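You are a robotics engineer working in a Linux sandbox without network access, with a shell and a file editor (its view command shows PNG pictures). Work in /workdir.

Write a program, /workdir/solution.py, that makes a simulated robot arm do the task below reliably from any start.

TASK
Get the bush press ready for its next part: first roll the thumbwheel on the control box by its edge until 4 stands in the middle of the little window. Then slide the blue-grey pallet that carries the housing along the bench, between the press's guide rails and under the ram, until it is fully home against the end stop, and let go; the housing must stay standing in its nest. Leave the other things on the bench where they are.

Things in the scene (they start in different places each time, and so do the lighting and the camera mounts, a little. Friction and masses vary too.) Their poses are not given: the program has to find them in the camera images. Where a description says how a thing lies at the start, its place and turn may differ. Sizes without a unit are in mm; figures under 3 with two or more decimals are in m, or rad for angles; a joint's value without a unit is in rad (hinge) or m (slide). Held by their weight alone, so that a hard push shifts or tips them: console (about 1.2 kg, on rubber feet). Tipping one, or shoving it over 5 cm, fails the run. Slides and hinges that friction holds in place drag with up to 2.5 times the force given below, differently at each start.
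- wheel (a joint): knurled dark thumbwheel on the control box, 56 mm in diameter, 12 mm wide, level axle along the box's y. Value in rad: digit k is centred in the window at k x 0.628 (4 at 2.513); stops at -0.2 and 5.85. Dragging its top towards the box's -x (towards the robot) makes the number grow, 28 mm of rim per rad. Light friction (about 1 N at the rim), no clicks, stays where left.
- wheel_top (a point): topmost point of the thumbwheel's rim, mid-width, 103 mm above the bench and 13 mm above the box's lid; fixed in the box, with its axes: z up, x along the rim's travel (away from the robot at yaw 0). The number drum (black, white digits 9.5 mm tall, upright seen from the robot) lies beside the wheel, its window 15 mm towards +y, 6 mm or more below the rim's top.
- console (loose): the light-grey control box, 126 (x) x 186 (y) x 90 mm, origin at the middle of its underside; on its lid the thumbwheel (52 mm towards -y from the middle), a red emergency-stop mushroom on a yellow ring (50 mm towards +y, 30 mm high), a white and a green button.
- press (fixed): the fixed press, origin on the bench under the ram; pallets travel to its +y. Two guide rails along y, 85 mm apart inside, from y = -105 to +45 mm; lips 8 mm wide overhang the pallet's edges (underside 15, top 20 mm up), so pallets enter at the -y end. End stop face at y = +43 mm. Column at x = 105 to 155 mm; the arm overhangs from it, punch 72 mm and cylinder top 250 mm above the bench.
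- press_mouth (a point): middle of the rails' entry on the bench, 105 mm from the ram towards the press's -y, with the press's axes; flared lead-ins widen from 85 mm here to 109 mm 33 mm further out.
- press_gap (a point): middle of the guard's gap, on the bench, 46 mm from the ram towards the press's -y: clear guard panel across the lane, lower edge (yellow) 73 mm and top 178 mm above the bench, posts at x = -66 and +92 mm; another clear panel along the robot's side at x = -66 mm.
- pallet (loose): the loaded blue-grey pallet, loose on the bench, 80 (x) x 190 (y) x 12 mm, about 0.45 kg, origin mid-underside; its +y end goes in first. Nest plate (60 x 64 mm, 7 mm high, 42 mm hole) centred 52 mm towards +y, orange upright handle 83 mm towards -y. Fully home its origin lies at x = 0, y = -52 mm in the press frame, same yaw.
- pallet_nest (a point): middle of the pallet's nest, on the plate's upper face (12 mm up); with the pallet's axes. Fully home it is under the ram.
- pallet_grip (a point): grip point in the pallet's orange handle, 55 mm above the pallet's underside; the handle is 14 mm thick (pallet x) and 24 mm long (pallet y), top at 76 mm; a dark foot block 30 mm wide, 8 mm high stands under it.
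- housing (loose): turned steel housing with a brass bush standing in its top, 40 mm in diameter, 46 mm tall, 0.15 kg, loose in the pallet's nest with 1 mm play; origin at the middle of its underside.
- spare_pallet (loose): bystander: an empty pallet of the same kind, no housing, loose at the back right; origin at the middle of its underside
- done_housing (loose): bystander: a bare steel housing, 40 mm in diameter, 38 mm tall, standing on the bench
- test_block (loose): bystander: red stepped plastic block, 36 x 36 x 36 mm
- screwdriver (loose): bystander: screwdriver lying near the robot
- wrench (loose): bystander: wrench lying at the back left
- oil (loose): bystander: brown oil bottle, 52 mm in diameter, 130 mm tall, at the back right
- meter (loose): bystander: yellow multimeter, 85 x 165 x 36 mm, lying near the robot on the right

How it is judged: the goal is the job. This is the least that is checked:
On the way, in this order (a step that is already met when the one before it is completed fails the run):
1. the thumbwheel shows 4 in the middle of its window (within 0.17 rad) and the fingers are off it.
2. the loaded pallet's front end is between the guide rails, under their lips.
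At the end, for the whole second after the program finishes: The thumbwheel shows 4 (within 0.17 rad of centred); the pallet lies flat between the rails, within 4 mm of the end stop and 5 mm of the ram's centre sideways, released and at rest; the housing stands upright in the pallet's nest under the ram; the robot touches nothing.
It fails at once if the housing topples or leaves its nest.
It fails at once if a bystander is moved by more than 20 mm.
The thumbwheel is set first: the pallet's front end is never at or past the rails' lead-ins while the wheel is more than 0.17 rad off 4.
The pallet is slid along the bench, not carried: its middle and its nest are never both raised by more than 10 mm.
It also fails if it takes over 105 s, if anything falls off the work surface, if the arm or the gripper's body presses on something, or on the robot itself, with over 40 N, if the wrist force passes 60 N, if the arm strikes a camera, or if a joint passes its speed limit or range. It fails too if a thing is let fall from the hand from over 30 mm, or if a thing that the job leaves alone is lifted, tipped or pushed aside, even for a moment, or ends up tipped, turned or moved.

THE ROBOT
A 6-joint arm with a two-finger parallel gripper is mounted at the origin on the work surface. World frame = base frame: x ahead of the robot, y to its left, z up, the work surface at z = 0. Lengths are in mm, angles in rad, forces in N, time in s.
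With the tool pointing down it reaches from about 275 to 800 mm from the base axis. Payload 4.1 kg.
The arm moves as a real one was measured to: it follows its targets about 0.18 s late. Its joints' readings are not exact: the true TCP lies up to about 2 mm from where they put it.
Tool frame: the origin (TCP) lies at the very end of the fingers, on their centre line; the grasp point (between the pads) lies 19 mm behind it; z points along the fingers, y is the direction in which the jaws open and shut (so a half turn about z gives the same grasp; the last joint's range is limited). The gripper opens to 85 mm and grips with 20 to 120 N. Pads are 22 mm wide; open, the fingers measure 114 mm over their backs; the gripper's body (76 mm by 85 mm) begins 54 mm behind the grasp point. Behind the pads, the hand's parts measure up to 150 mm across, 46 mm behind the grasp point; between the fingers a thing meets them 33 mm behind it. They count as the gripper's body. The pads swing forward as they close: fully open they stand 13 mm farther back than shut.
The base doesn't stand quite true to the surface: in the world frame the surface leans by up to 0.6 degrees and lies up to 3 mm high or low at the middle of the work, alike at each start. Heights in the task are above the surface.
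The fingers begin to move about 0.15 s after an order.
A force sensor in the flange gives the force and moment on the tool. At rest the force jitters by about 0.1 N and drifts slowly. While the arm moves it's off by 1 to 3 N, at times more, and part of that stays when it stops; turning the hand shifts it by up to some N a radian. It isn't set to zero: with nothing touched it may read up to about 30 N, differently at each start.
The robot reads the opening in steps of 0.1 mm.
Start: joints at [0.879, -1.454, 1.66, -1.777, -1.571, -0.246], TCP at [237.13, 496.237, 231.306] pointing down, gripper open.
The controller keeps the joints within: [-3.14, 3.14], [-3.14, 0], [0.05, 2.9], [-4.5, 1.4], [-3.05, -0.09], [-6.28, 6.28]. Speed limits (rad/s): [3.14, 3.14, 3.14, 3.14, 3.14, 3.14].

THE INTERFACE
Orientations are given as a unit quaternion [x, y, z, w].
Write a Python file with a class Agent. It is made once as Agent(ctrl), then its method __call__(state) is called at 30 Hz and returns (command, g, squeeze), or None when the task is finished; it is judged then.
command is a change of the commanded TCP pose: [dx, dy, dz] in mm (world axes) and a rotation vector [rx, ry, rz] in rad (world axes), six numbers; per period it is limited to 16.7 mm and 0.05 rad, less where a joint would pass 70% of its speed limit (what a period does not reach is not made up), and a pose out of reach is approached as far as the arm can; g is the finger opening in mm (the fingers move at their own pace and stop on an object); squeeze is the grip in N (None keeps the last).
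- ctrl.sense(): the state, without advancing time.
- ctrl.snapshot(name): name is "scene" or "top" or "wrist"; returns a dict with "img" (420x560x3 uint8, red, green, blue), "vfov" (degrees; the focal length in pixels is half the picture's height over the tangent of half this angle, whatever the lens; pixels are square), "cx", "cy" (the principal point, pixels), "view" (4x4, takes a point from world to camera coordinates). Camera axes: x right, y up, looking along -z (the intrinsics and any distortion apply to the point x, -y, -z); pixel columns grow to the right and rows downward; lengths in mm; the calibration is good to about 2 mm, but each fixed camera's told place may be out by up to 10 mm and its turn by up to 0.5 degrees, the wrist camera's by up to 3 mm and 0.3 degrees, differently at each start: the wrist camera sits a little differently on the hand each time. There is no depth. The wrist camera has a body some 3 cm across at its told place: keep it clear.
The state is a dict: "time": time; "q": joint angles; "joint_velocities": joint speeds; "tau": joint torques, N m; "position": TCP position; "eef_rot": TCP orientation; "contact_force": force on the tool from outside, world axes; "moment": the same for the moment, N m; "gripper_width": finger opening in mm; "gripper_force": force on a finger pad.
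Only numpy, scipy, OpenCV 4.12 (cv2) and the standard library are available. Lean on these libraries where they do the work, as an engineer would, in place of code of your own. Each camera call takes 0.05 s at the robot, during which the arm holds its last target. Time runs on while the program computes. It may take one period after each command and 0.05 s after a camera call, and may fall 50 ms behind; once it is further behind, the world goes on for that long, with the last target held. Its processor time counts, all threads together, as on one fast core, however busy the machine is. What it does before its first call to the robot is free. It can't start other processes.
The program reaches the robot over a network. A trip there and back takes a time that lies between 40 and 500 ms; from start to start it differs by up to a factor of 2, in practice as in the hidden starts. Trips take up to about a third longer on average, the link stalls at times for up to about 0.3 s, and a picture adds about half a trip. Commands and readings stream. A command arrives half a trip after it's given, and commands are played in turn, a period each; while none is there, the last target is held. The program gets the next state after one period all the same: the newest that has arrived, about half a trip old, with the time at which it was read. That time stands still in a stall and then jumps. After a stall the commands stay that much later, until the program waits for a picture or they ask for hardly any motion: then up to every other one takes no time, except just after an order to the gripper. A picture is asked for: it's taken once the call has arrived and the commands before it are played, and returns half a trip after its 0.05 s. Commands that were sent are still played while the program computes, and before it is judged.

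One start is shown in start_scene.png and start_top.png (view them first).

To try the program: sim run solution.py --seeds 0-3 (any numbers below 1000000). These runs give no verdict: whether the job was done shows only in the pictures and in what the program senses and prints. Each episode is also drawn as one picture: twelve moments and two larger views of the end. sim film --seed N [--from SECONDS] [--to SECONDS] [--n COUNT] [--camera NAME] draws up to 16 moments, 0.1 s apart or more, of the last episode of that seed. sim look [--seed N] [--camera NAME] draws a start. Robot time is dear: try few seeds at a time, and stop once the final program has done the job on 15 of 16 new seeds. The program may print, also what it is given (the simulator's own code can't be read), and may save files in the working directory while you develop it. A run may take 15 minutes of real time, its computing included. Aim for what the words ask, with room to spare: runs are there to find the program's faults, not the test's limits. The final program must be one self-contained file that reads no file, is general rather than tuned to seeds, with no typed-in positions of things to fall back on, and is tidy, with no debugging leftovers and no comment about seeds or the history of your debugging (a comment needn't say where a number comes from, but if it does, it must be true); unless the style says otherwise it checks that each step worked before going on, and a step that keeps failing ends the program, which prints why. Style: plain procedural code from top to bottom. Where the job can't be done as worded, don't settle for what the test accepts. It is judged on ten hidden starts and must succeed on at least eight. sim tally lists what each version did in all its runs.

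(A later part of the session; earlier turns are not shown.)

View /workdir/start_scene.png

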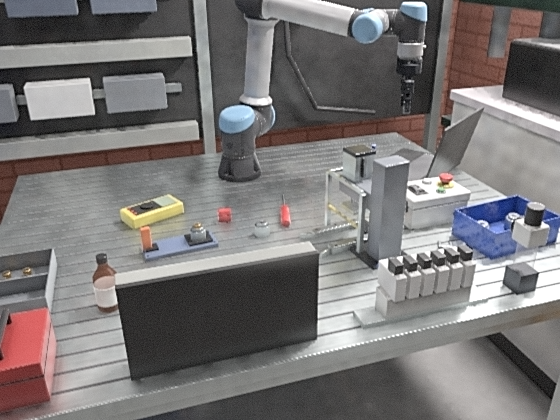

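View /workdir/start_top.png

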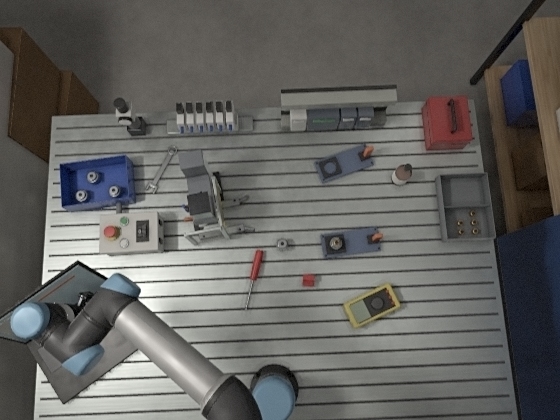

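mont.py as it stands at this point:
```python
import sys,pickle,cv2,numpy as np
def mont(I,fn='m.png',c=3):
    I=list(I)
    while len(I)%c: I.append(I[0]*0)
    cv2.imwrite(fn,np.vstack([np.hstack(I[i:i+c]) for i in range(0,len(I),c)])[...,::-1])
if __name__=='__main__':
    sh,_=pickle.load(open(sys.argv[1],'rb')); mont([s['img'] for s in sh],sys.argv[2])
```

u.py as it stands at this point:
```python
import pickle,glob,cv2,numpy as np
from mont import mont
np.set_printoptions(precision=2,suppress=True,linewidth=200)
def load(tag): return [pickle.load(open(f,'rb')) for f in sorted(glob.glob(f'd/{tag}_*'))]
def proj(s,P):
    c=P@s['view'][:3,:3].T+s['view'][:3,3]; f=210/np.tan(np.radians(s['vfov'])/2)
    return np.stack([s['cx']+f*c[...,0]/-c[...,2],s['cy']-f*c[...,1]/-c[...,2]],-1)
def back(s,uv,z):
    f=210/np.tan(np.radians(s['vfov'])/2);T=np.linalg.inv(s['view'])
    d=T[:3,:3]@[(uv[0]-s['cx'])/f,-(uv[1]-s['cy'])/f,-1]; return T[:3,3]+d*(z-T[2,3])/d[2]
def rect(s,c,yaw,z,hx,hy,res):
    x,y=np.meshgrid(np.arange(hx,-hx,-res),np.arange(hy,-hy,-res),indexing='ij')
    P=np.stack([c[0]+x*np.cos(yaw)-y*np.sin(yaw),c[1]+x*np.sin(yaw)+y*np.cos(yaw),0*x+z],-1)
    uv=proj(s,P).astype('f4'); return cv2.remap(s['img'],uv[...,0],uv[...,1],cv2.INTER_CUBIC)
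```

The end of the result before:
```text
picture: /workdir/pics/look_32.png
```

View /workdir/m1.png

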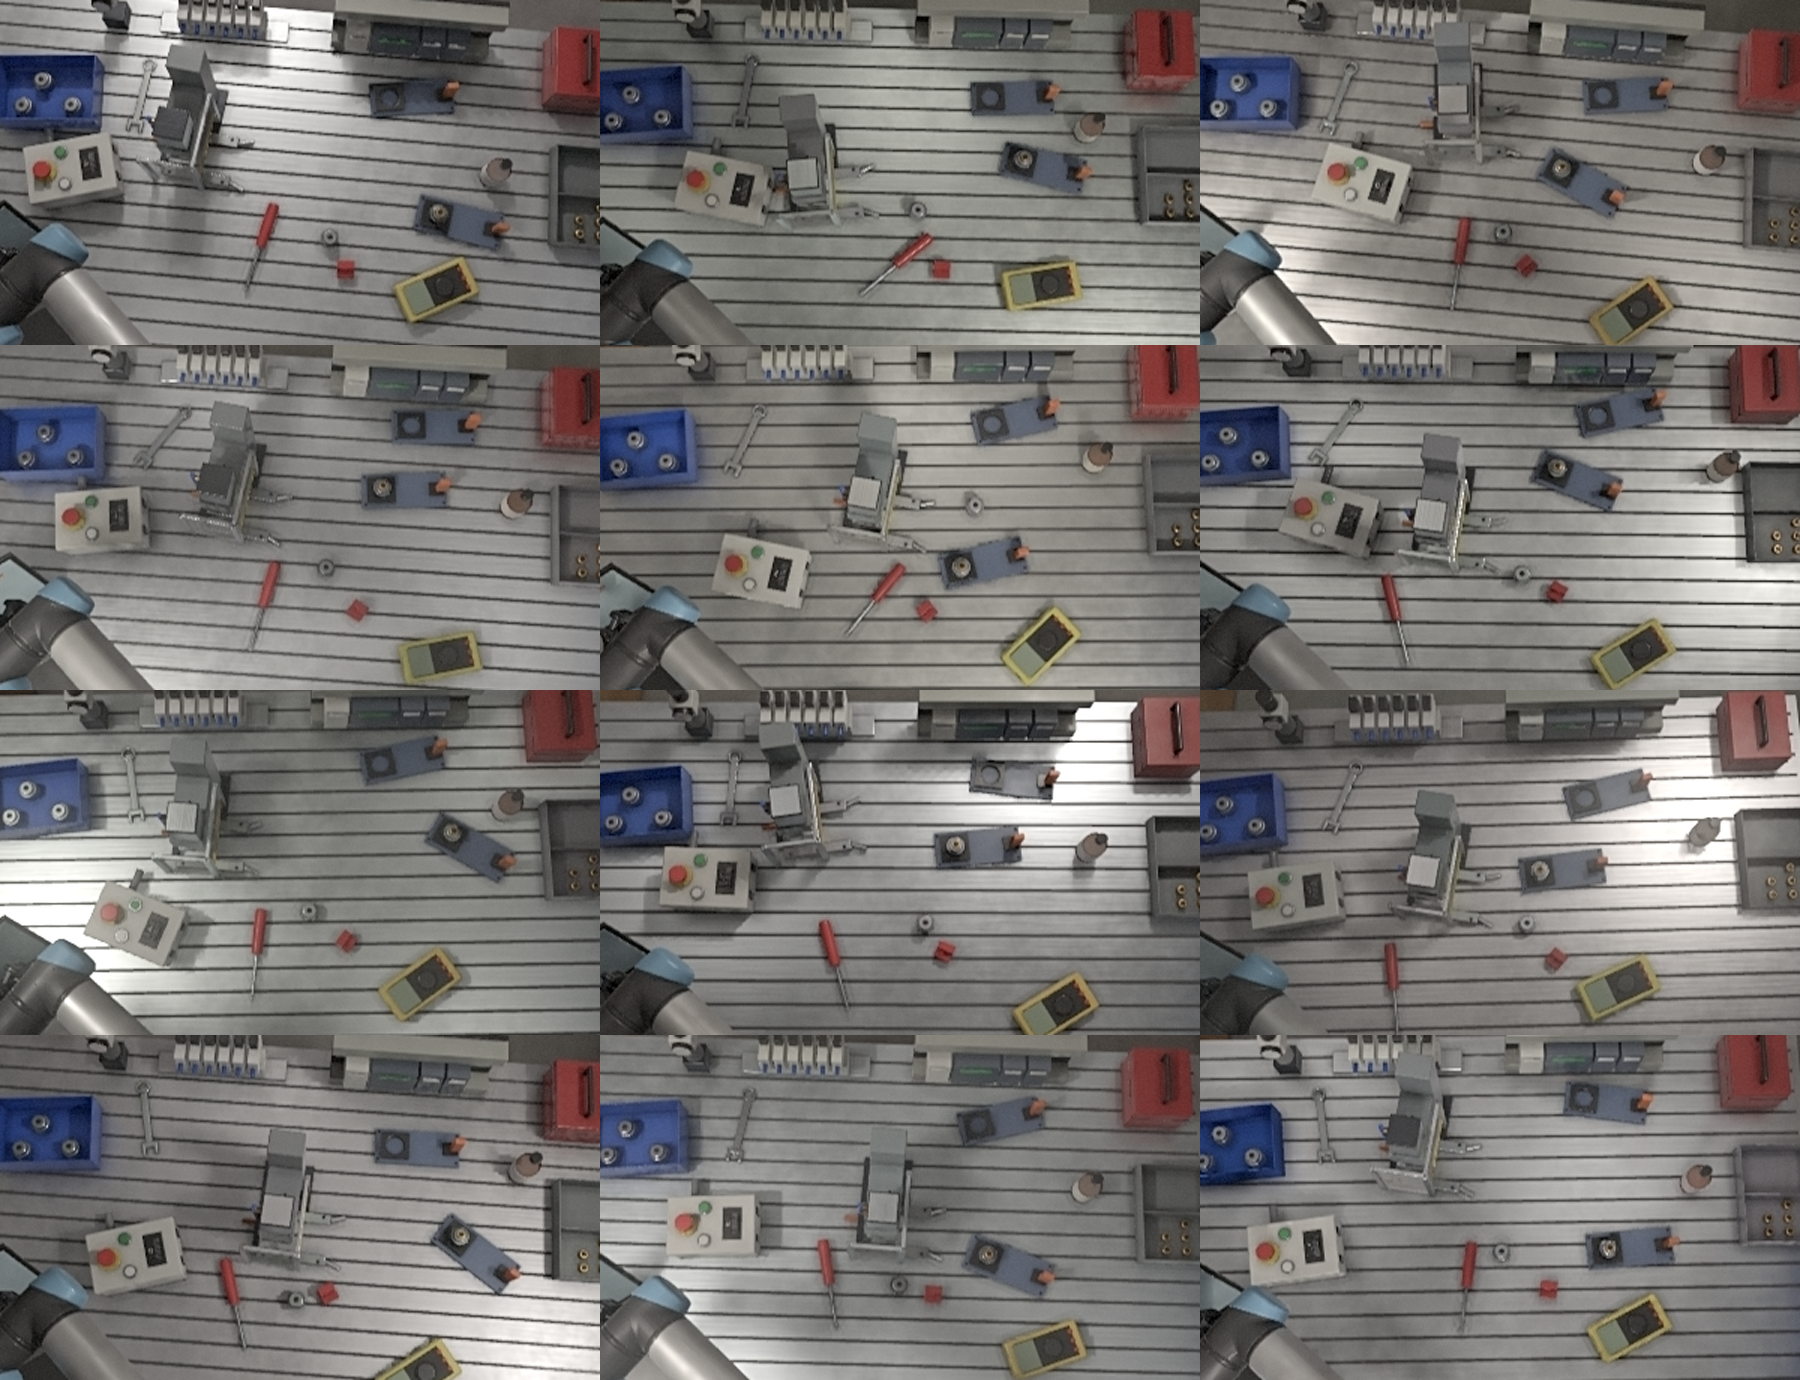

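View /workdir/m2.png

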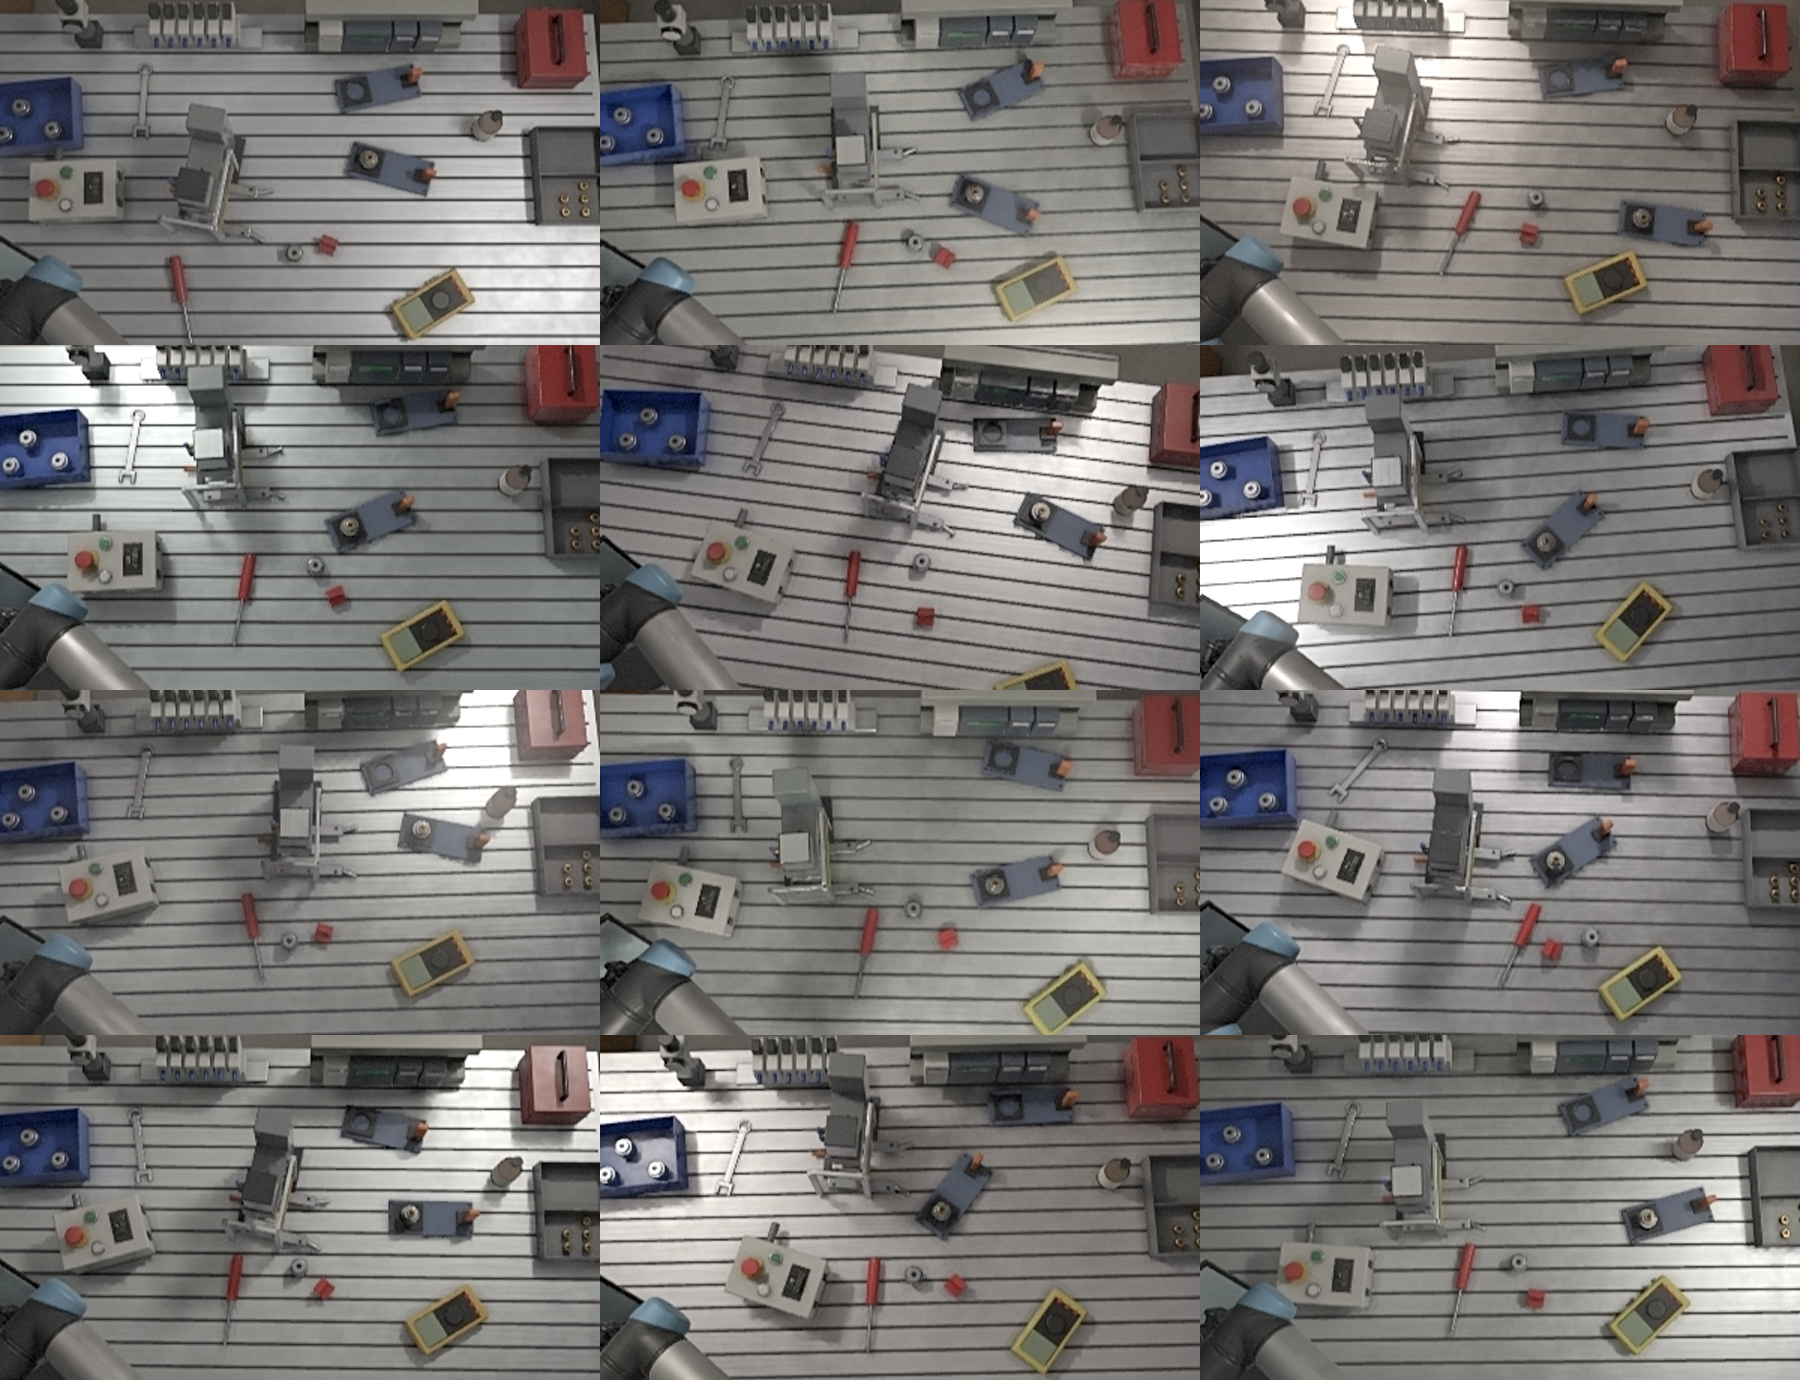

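```bash
cd /workdir; cat lib0.py - > e2.py <<'E'
TAG='e2'
def main(s):
    shot(s,'top')
    yield from move(s,[237,496,280])
    s.g=0
    yaw=np.radians(-7.6); Z=Rot.from_euler('z',yaw); W=np.array([417,307.7,0])+Z.apply([0,-7.5,0])
    P=lambda x,y,z: W+Z.apply([x,y,z])
    look=P(-79,15+23,118)
    yield from move(s,P(-79,38,220),down(yaw))
    yield from move(s,look); yield from wait(s,.4); shot(s,'wrist')
    yield from move(s,P(0,0,118)); yield from move(s,P(0,0,108)); yield from wait(s,.5); shot(s,'wrist'); yield from wait(s,.2)
    f0=s.st['contact_force'].copy(); z=108
    while z>97:
        z-=.5
        yield step(s,P(0,0,z),s.R); yield from wait(s,.7)
        f=s.st['contact_force']-f0; print(z,s.st['position'][2].round(2),f)
        if f[2]>6: break
    shot(s,'wrist')
    for k in range(5):
        yield from move(s,P(s.p@[0,0,0]+(0 if k==0 else 7),0,z+4)); yield from move(s,P(-7,0,z+4)) ;yield from move(s,P(-7,0,z),v=15)
        yield from move(s,P(7,0,z),v=30) if k==0 else move(s,P(-7,0,z))
        break
    yield from move(s,P(7,0,118)); yield from move(s,look); yield from wait(s,.4); shot(s,'wrist')
    for k in range(7):
        yield from move(s,P(8,0,118));yield from move(s,P(8,0,z+4));yield from move(s,P(8,0,z),v=15)
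        yield from move(s,P(-8,0,z),v=30); yield from wait(s,.1)
        yield from move(s,P(-8,0,118)); yield from move(s,look); yield from wait(s,.4); shot(s,'wrist')
    yield from move(s,P(-79,38,300))
    s.g=85
    yield from move(s,[520,-30,330],down(-1.57)); yield from wait(s,.4); shot(s,'wrist')
    yield from move(s,[510,30,200],down(-1.75)); yield from wait(s,.4); shot(s,'wrist')
    yield from move(s,[510,30,110],down(-1.75)); yield from wait(s,.4); shot(s,'wrist')
    yield from move(s,[510,0,70],down(-1.75,0.2)); yield from wait(s,.4); shot(s,'wrist')
E
sim run e2.py --seeds 2;  python3 mont.py d/e2_* m.png
```

View /workdir/m.png

```text
seed 2: ran (51.08 s)
  peaks (forces smoothed over 0.04 s; joint_speed as a share of its limit): {'wrist_N': 9.21, 'joint_speed': 0.21}
  printed:
    107.5 107.51 [ 0.12 -0.26  0.26]
    107.0 107.01 [-0.04 -0.12 -0.14]
    106.5 106.51 [ 0.01 -0.18  0.08]
    106.0 106.01 [ 0.38 -0.24  0.21]
    105.5 105.51 [ 0.32 -0.38  0.23]
    105.0 105.01 [ 0.24 -0.12 -0.  ]
    104.5 104.5 [ 0.35 -0.56  0.29]
    104.0 104.21 [-1.47 -1.03  3.82]
    103.5 104.05 [-1.07 -2.37  8.53]
seed 2 drawn, picture: /workdir/pics/film_4_2.png
1 run
```

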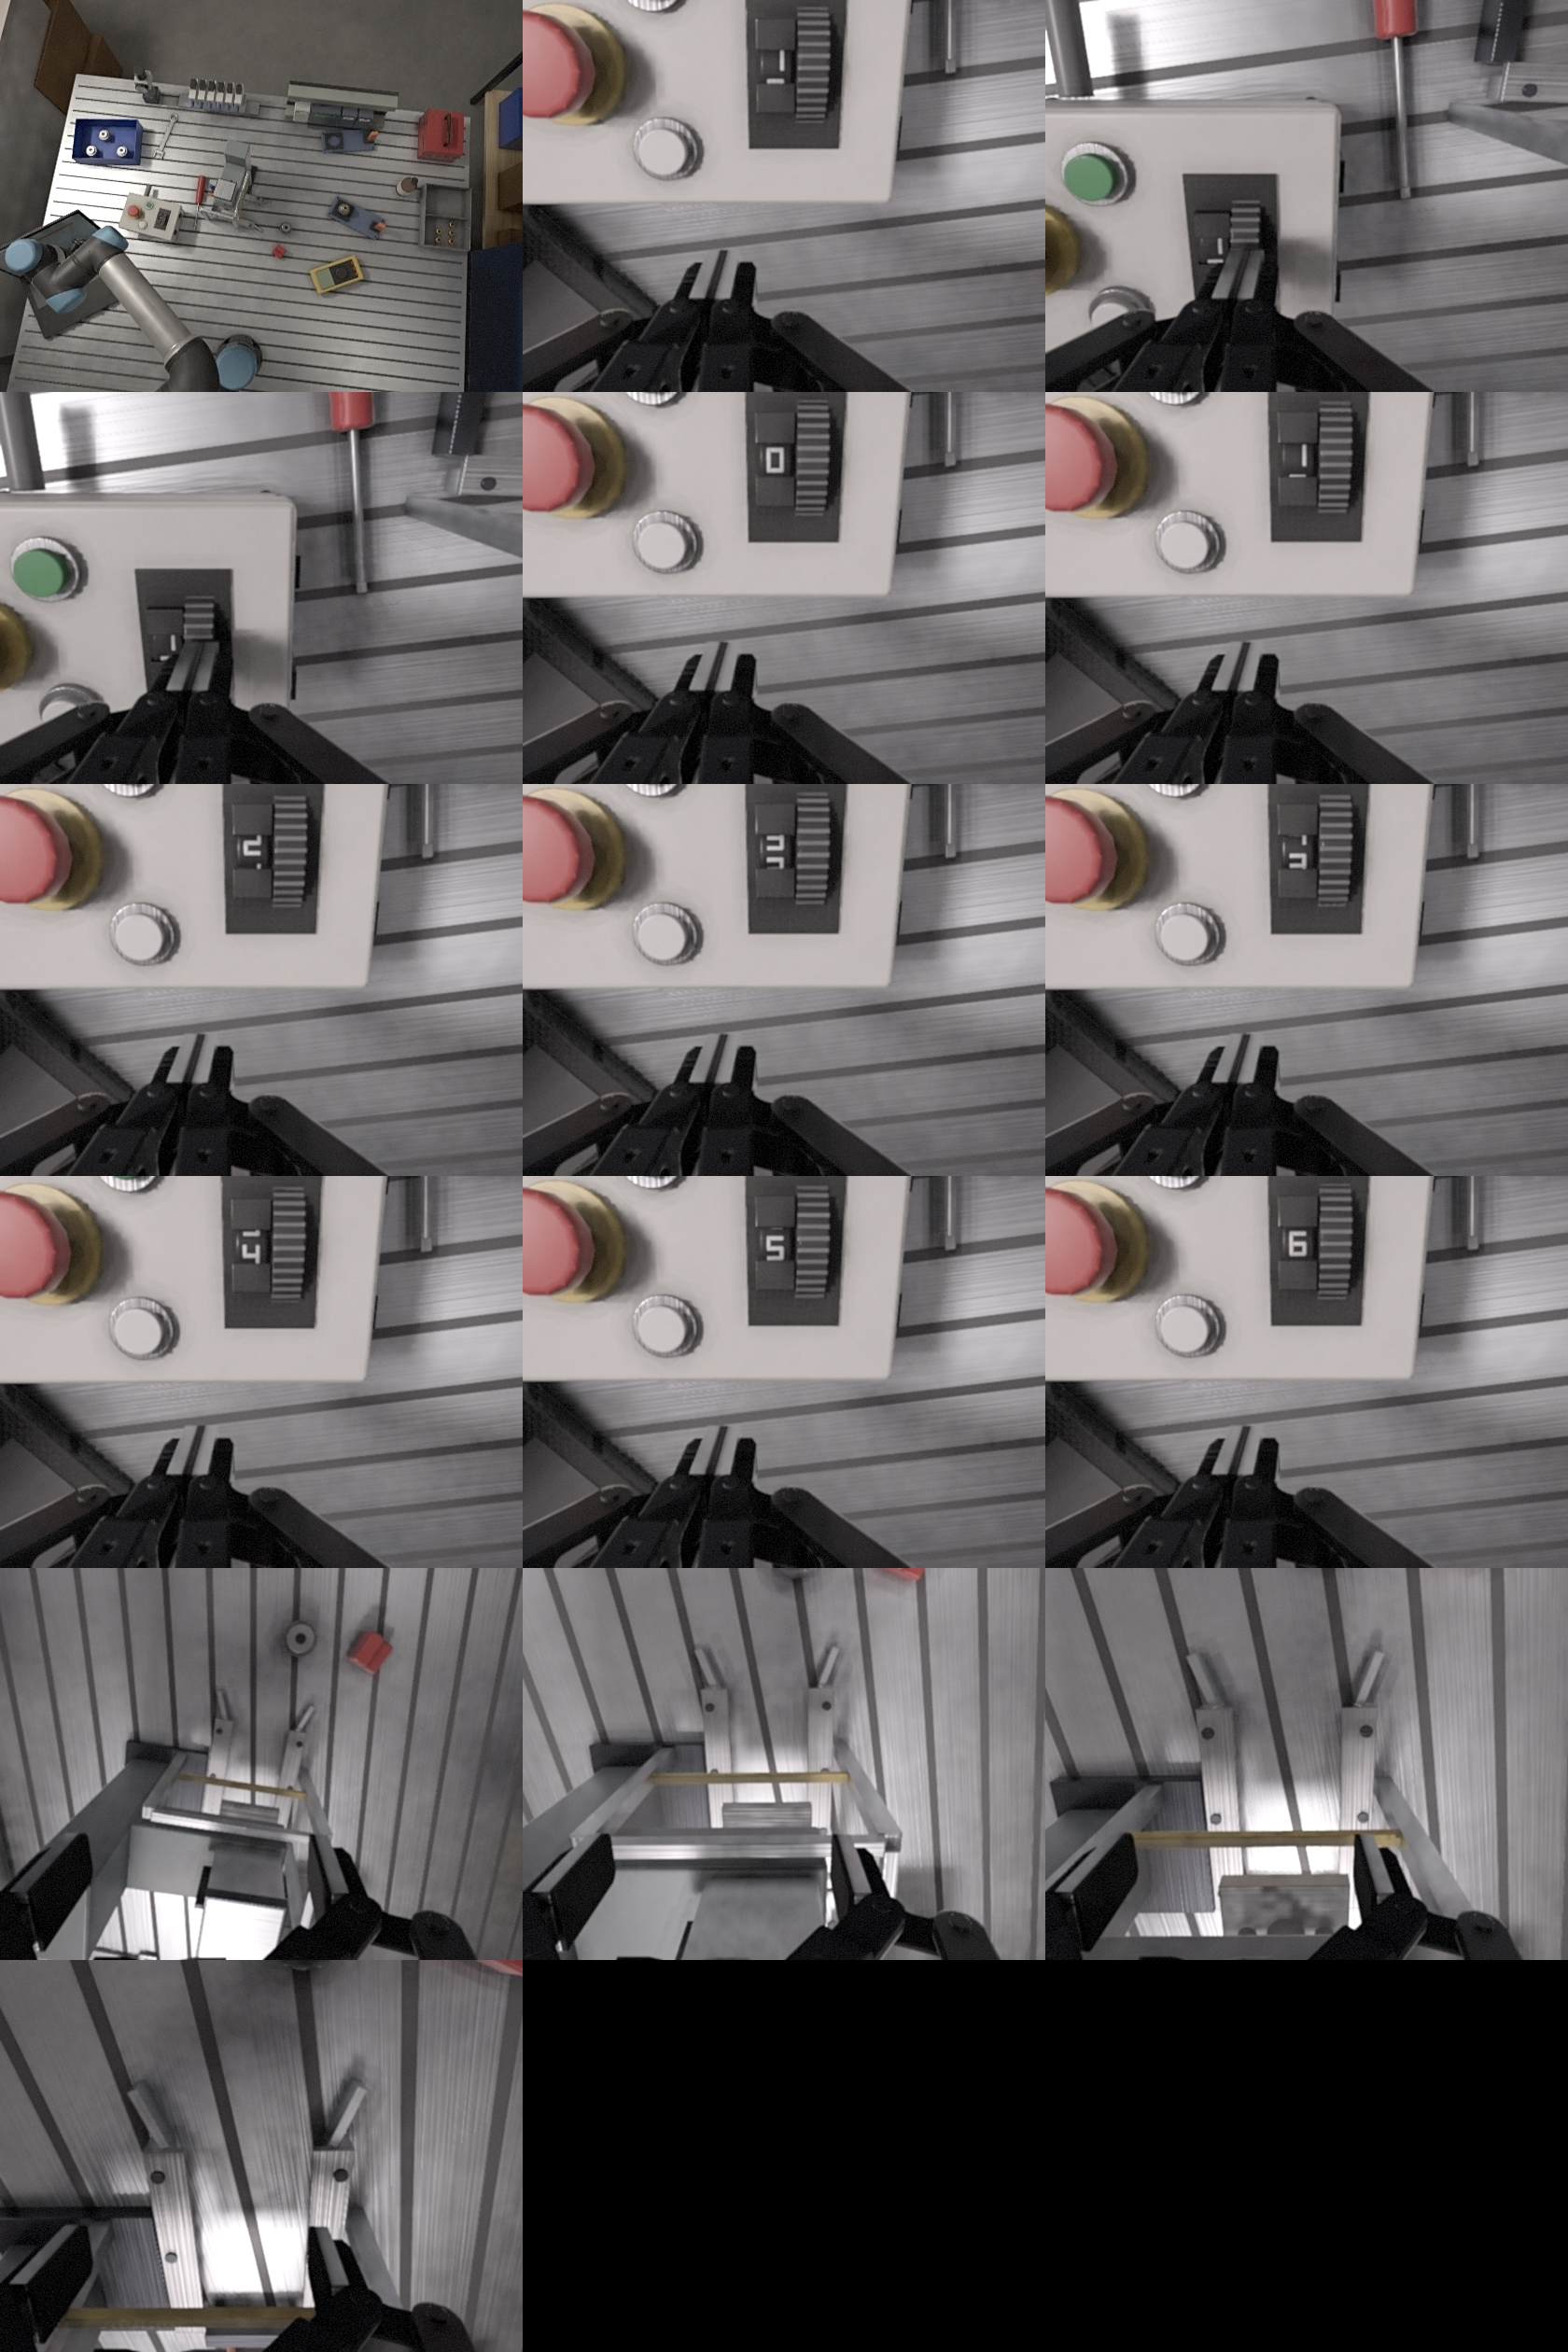

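```bash
cd /workdir; python3 -c "
from u import *
sh,log=load('e2')[0];I=[]
yaw=np.radians(-7.6);c=np.array([417,307.7])+7.5*np.array([-np.sin(yaw),np.cos(yaw)])
for k in [1,4,5,6,7,8,9,10,11]: I.append(rect(sh[k],c,yaw,95,24,15,.08))
mont(I,'m1.png',5)
I=[]
for k in [12,13,14,15]: I.append(rect(sh[k],[522,70],-.175,20,110,110,.3))
mont(I,'m2.png',2)
for st,p in log:
    if 21<st['time']<25 and p[2]<106: print(round(st['time'],2),p,st['position'],st['contact_force'],st['gripper_width'])
from scipy.spatial.transform import Rotation as Rot
for s in [x[0][3] for x in load('e1')]+[sh[1]]:
    R=Rot.from_quat(s['st']['eef_rot']);T=np.eye(4);T[:3,:3]=R.as_matrix();T[:3,3]=s['st']['position']
    print((np.linalg.inv(T)@np.linalg.inv(s['view']))[:3].ravel(),proj(s,R.apply([[11,0,0],[11,0,-37]])+s['st']['position']).ravel(),s['vfov'],s['cx'],s['cy'])
mont([cv2.resize(x[0][3]['img'][250:350,150:270],None,fx=5,fy=5,interpolation=cv2.INTER_CUBIC) for x in load('e1')],'m3.png',2)
"
```

View /workdir/m1.png

View /workdir/m2.png

View /workdir/m3.png

```text
21.01 [421.46 299.54 103.5 ] [423.92 299.21 105.23] [ -1.38  -4.38 -14.94] 0.0
21.07 [420.68 299.64 103.5 ] [423.92 299.21 104.56] [ -1.76  -4.28 -15.12] 0.0
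21.07 [419.83 299.76 103.5 ] [423.93 299.21 104.48] [ -1.32  -4.19 -15.21] 0.0
21.11 [418.92 299.88 103.5 ] [423.92 299.21 104.21] [ -2.17  -4.59 -12.04] 0.0
21.16 [417.97 300.   103.5 ] [423.92 299.28 104.12] [-3.13 -5.34 -9.27] 0.0
21.19 [417.   300.13 103.5 ] [423.86 299.3  104.1 ] [-2.4  -5.65 -8.79] 0.0
21.23 [416.01 300.27 103.5 ] [423.76 299.32 104.11] [-1.18 -5.9  -9.01] 0.0
21.27 [415.02 300.4  103.5 ] [423.5  299.34 104.11] [-0.34 -5.81 -9.42] 0.0
21.3 [414.04 300.53 103.5 ] [423.11 299.39 104.09] [-0.45 -5.25 -9.32] 0.0
21.32 [413.1  300.65 103.5 ] [422.87 299.42 104.1 ] [-0.17 -5.63 -8.81] 0.0
21.35 [412.19 300.78 103.5 ] [422.32 299.5  104.09] [-0.05 -5.75 -8.95] 0.0
21.38 [411.34 300.89 103.5 ] [421.84 299.56 104.09] [ 0.07 -5.45 -9.17] 0.0
21.41 [410.56 300.99 103.5 ] [421.14 299.66 104.09] [ 0.2  -6.38 -9.26] 0.0
21.45 [409.86 301.09 103.5 ] [420.16 299.79 104.09] [-0.28 -6.39 -9.01] 0.0
21.49 [409.25 301.17 103.5 ] [419.1  299.93 104.09] [ 0.43 -6.39 -9.3 ] 0.0
21.52 [408.76 301.23 103.5 ] [418.21 300.05 104.09] [ 0.16 -6.04 -9.18] 0.0
21.55 [408.39 301.28 103.5 ] [417.52 300.15 104.09] [ 0.41 -6.12 -9.3 ] 0.0
21.58 [408.16 301.31 103.5 ] [416.59 300.27 104.09] [-0.33 -6.36 -9.32] 0.0
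21.59 [408.08 301.32 103.5 ] [416.36 300.3  104.09] [-0.16 -6.68 -9.07] 0.0
21.62 [408.08 301.32 103.5 ] [415.44 300.43 104.08] [-0.08 -5.84 -9.32] 0.0
21.7 [408.08 301.32 103.5 ] [413.43 300.7  104.09] [ 0.01 -6.47 -8.56] 0.0
21.73 [408.08 301.32 103.5 ] [412.6  300.81 104.08] [ 0.09 -5.99 -8.95] 0.0
21.77 [408.08 301.32 104.  ] [411.83 300.91 104.08] [ 0.05 -6.4  -9.32] -0.0
21.79 [408.08 301.32 105.33] [411.3  300.99 104.08] [-0.15 -6.11 -9.59] -0.0
24.23 [423.94 299.21 106.  ] [422.76 300.01 114.34] [ -1.42  -4.99 -14.64] 0.0
24.24 [423.94 299.21 105.5 ] [422.96 299.88 113.7 ] [ -1.68  -4.6  -14.99] 0.0
24.31 [423.94 299.21 105.  ] [423.45 299.51 111.21] [ -1.95  -5.19 -16.03] 0.0
24.32 [423.94 299.21 104.54] [423.52 299.46 110.68] [ -1.94  -4.62 -15.28] 0.0
24.36 [423.94 299.21 104.12] [423.63 299.37 109.76] [ -1.91  -4.65 -15.45] 0.0
24.4 [423.94 299.21 103.8 ] [423.73 299.3  108.88] [ -1.85  -5.2  -15.45] 0.0
24.43 [423.94 299.21 103.58] [423.79 299.27 108.33] [ -1.89  -4.91 -15.44] 0.0
24.45 [423.94 299.21 103.5 ] [423.81 299.26 108.09] [ -1.71  -4.98 -15.15] 0.0
24.48 [423.86 299.22 103.5 ] [423.85 299.24 107.67] [ -1.97  -4.71 -14.78] 0.0
24.52 [423.63 299.25 103.5 ] [423.9  299.23 107.16] [ -1.92  -5.11 -15.24] 0.0
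24.56 [423.26 299.3  103.5 ] [423.91 299.23 106.73] [ -1.31  -5.01 -14.81] 0.0
24.6 [422.76 299.36 103.5 ] [423.93 299.23 106.19] [ -1.72  -4.9  -14.94] 0.0
24.62 [422.16 299.45 103.5 ] [423.93 299.22 105.97] [ -1.56  -4.84 -15.26] 0.0
24.65 [421.46 299.54 103.5 ] [423.93 299.21 105.52] [ -1.51  -5.28 -15.14] 0.0
24.69 [420.68 299.64 103.5 ] [423.93 299.21 105.  ] [ -1.68  -5.25 -15.1 ] 0.0
24.73 [419.83 299.76 103.5 ] [423.92 299.21 104.62] [ -1.74  -4.96 -15.37] 0.0
24.77 [418.92 299.88 103.5 ] [423.89 299.23 104.26] [ -1.95  -4.97 -13.12] 0.0
24.81 [417.97 300.   103.5 ] [423.86 299.29 104.14] [-2.5  -5.61 -9.82] 0.0
24.84 [417.   300.13 103.5 ] [423.8  299.3  104.12] [-1.69 -5.77 -9.39] 0.0
24.87 [416.01 300.27 103.5 ] [423.73 299.31 104.12] [-0.48 -6.34 -9.59] 0.0
24.9 [415.02 300.4  103.5 ] [423.54 299.34 104.12] [-0.26 -5.83 -9.45] 0.0
24.93 [414.04 300.53 103.5 ] [423.28 299.37 104.11] [-0.04 -5.91 -9.2 ] 0.0
24.96 [413.1  300.65 103.5 ] [422.84 299.43 104.11] [ 0.17 -5.86 -9.31] 0.0
[   0.      0.95    0.31   79.42    1.     -0.      0.     23.01    0.      0.31   -0.95 -142.92] [213.97 256.67 196.75 310.45] 54.570634159359926 273.55683683760753 203.32258978408095
[   0.      0.95    0.31   79.43    1.     -0.      0.     23.01    0.      0.31   -0.95 -143.08] [214.04 256.5  196.86 310.17] 54.570634159359926 273.55683683760753 203.32258978408095
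[   0.      0.95    0.31   79.42    1.     -0.      0.     23.01    0.      0.31   -0.95 -142.95] [213.98 256.64 196.77 310.41] 54.570634159359926 273.55683683760753 203.32258978408095
```

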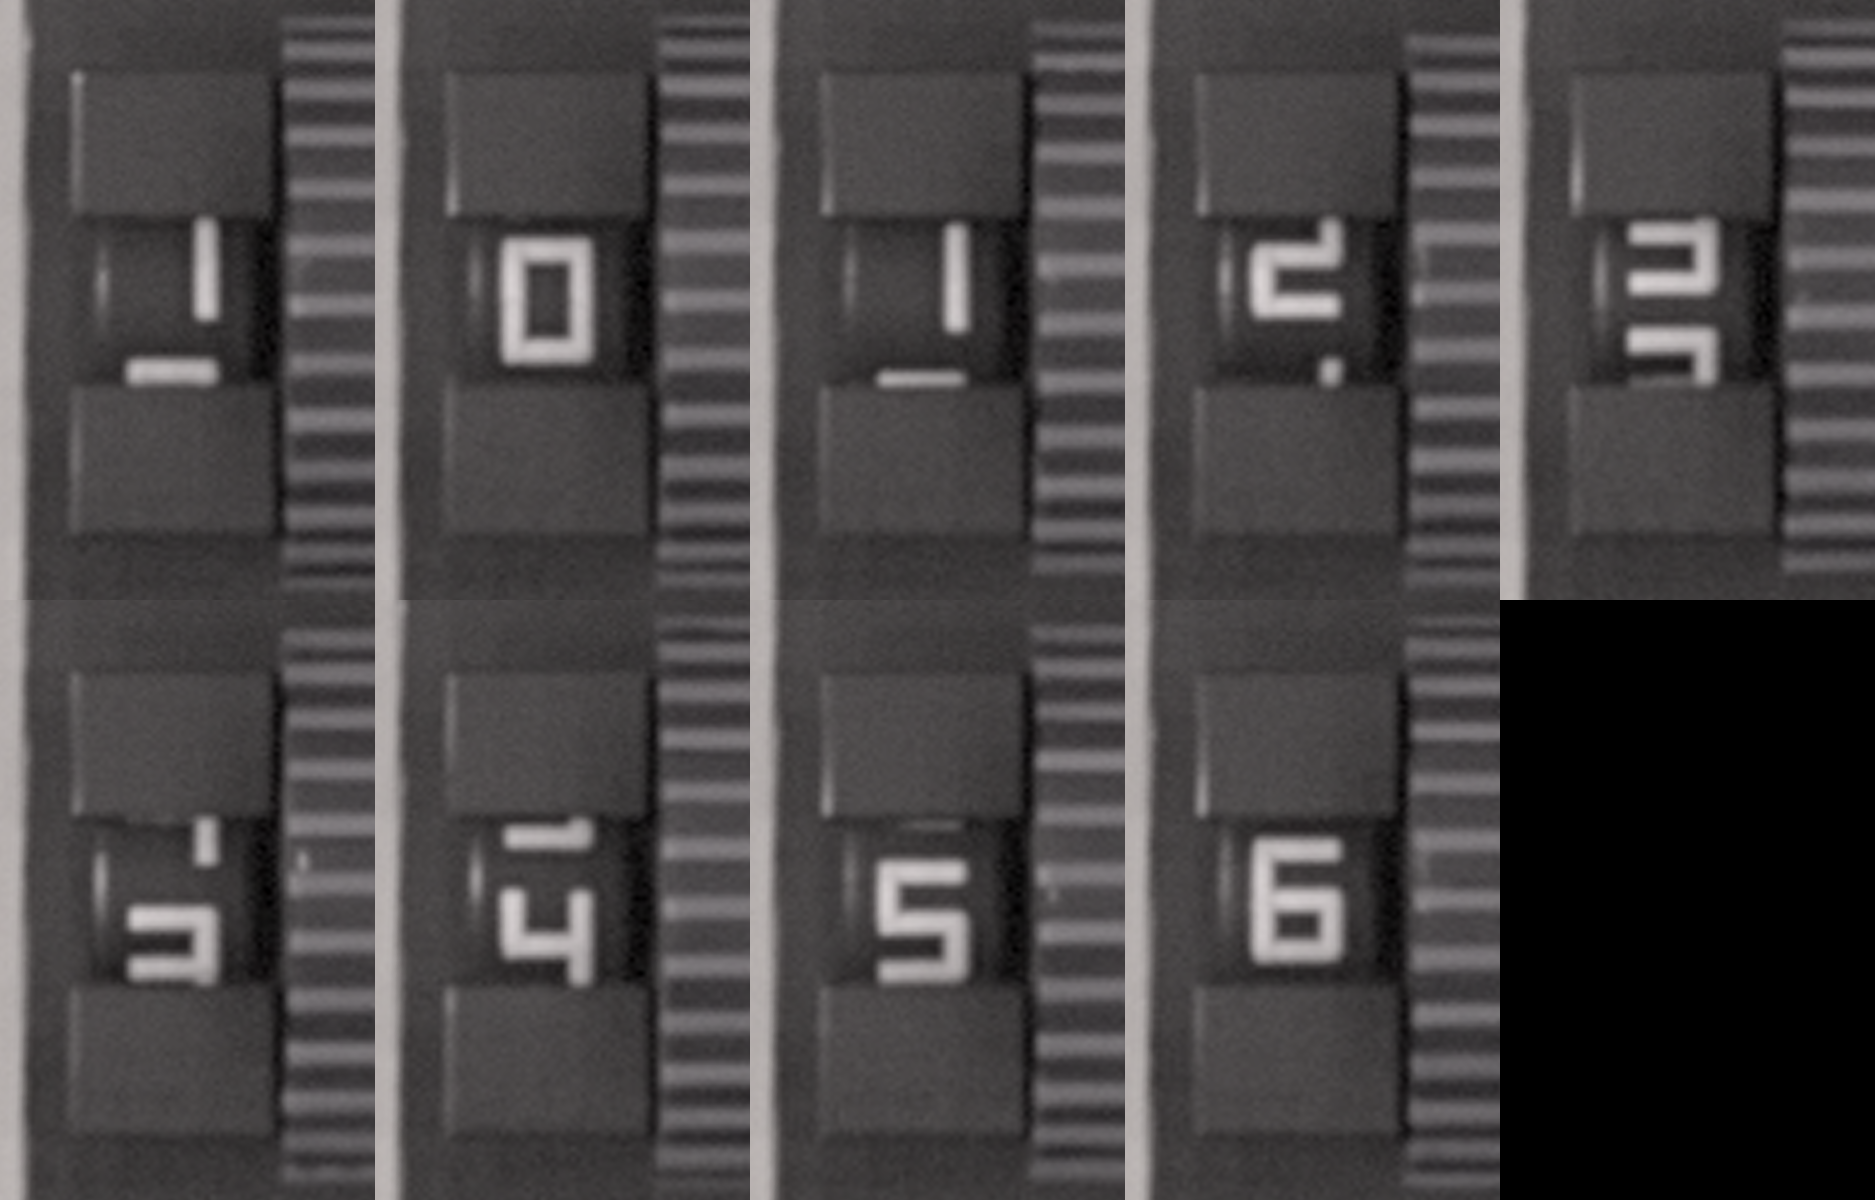

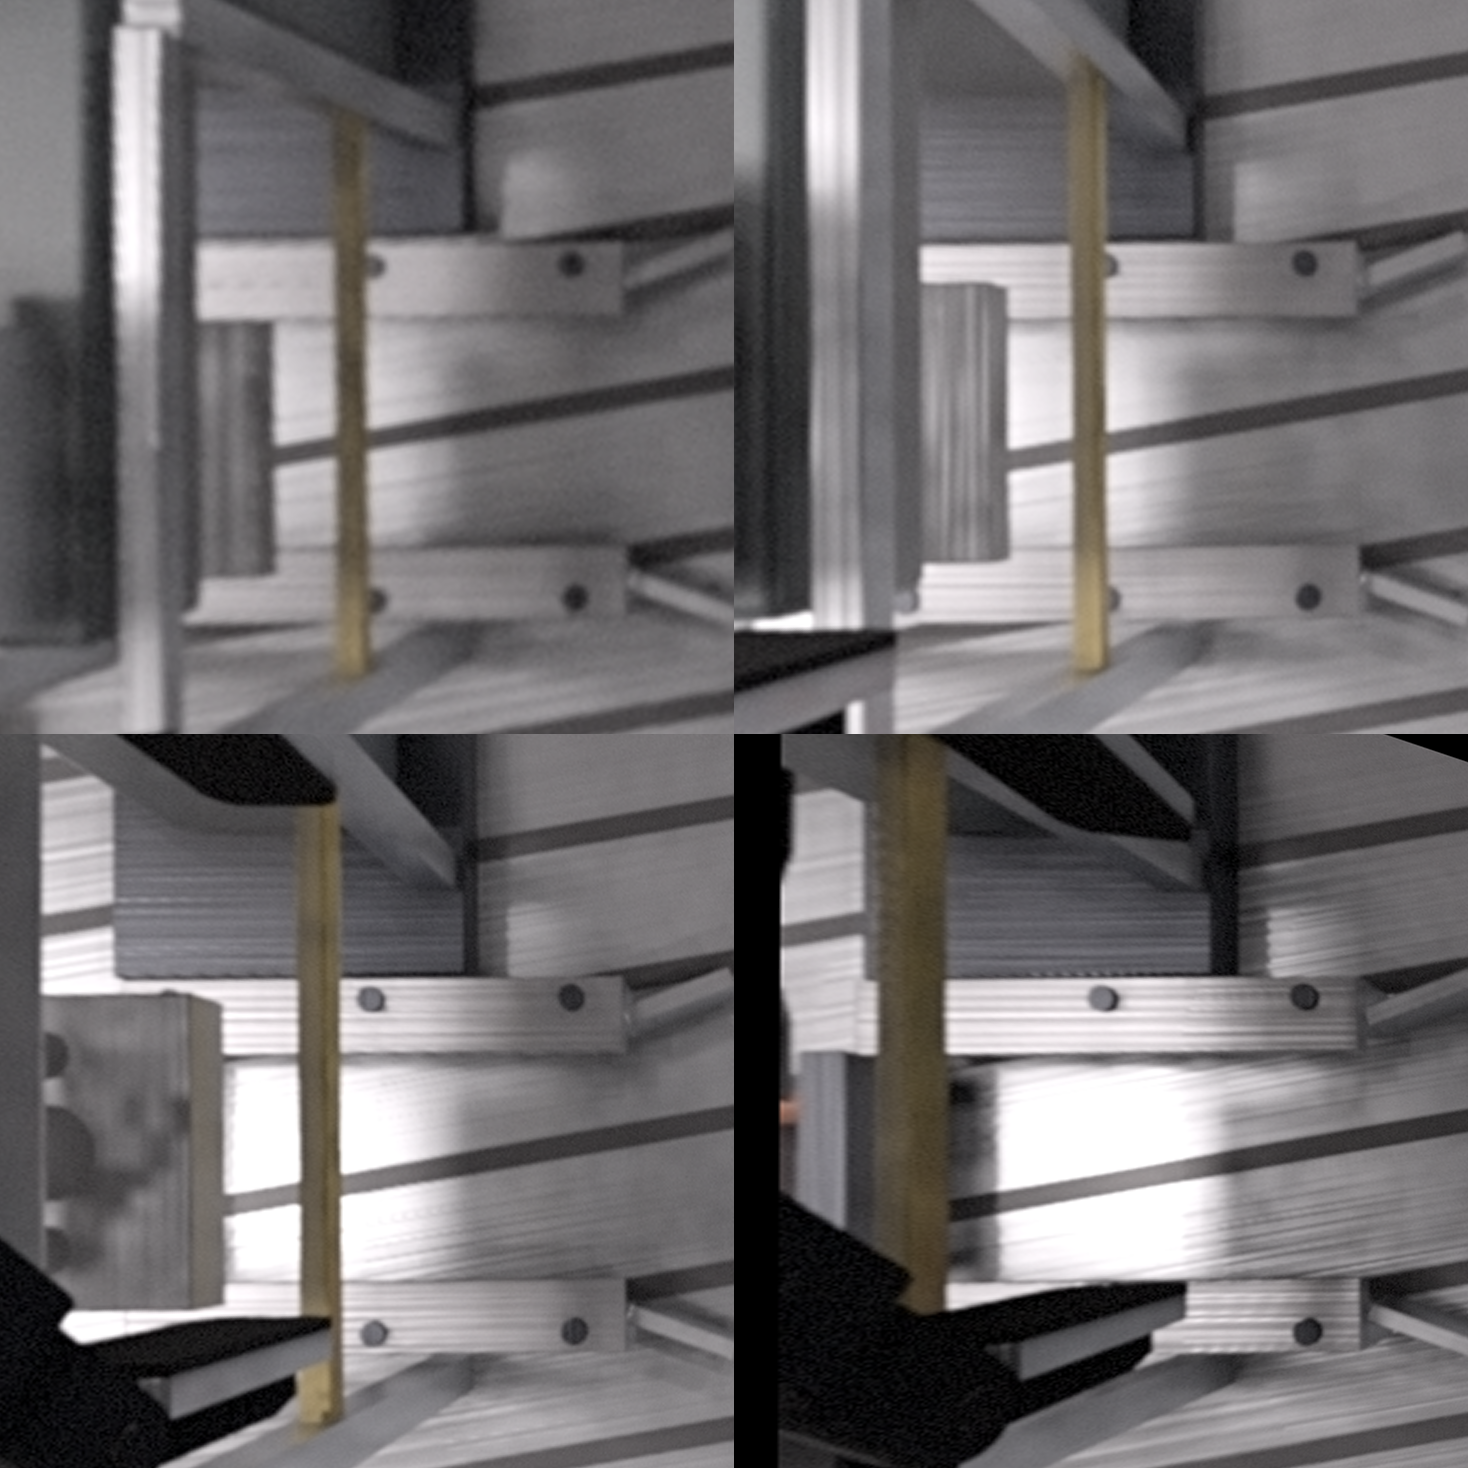

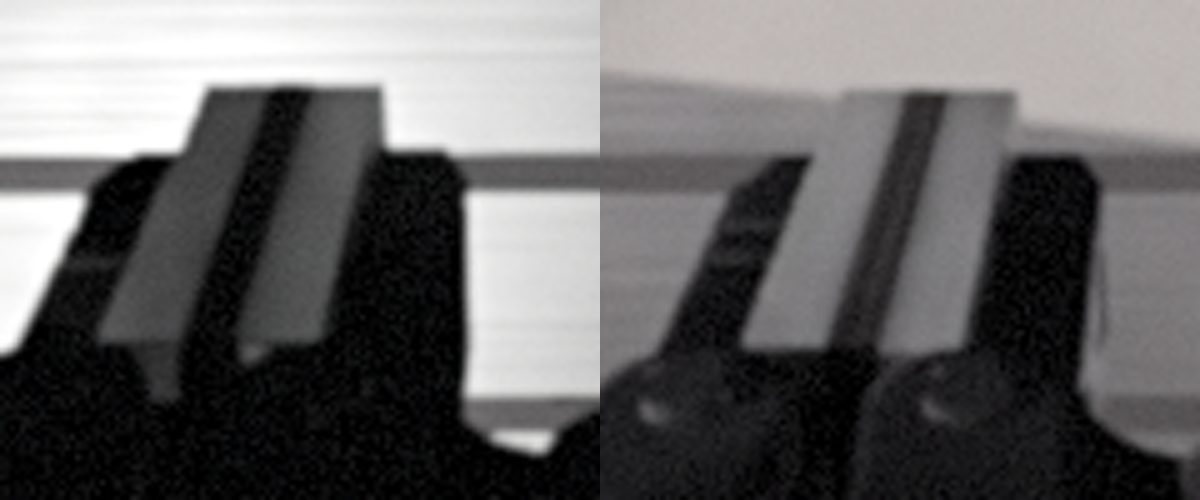

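```bash
cd /workdir; cat lib0.py - > e3.py <<'E'
TAG='e3'
def main(s):
    shot(s,'top'); s.g=0
    yield from wait(s,1.2); shot(s,'wrist'); print(s.shots[-1]['st']['gripper_width'],s.shots[0]['st']['time'])
E
sim run e3.py --seeds 7-30 | grep -v -e peaks -e drawn -e printed | paste - -
```

```text
seed 7: ran (3.09 s)	    0.0 0.1833
seed 8: ran (3.04 s)	    0.0 0.2167
seed 9: ran (3.14 s)	    0.0 0.225
seed 10: ran (2.96 s)	    0.0 0.1583
seed 11: ran (3.08 s)	    0.0 0.2167
seed 12: ran (2.93 s)	    0.0 0.1417
seed 13: ran (2.91 s)	    0.0 0.1417
seed 14: ran (3.0 s)	    0.0 0.1833
seed 15: ran (3.07 s)	    0.0 0.1917
seed 16: ran (2.98 s)	    0.0 0.1917
seed 17: ran (2.92 s)	    0.0 0.1583
seed 18: ran (3.03 s)	    0.0 0.175
seed 19: ran (3.24 s)	    0.0 0.3083
seed 20: ran (2.97 s)	    0.0 0.1917
seed 21: ran (3.05 s)	    0.0 0.1833
seed 22: ran (3.08 s)	    0.0 0.2167
seed 23: ran (2.98 s)	    0.0 0.175
seed 24: ran (2.93 s)	    0.0 0.15
seed 25: ran (3.01 s)	    0.0 0.15
seed 26: ran (3.15 s)	    0.0 0.2333
seed 27: ran (2.93 s)	    0.0 0.1333
seed 28: ran (2.9 s)	    0.0 0.15
seed 29: ran (3.14 s)	    0.0 0.225
seed 30: ran (2.99 s)	    0.0 0.2167
24 run
```

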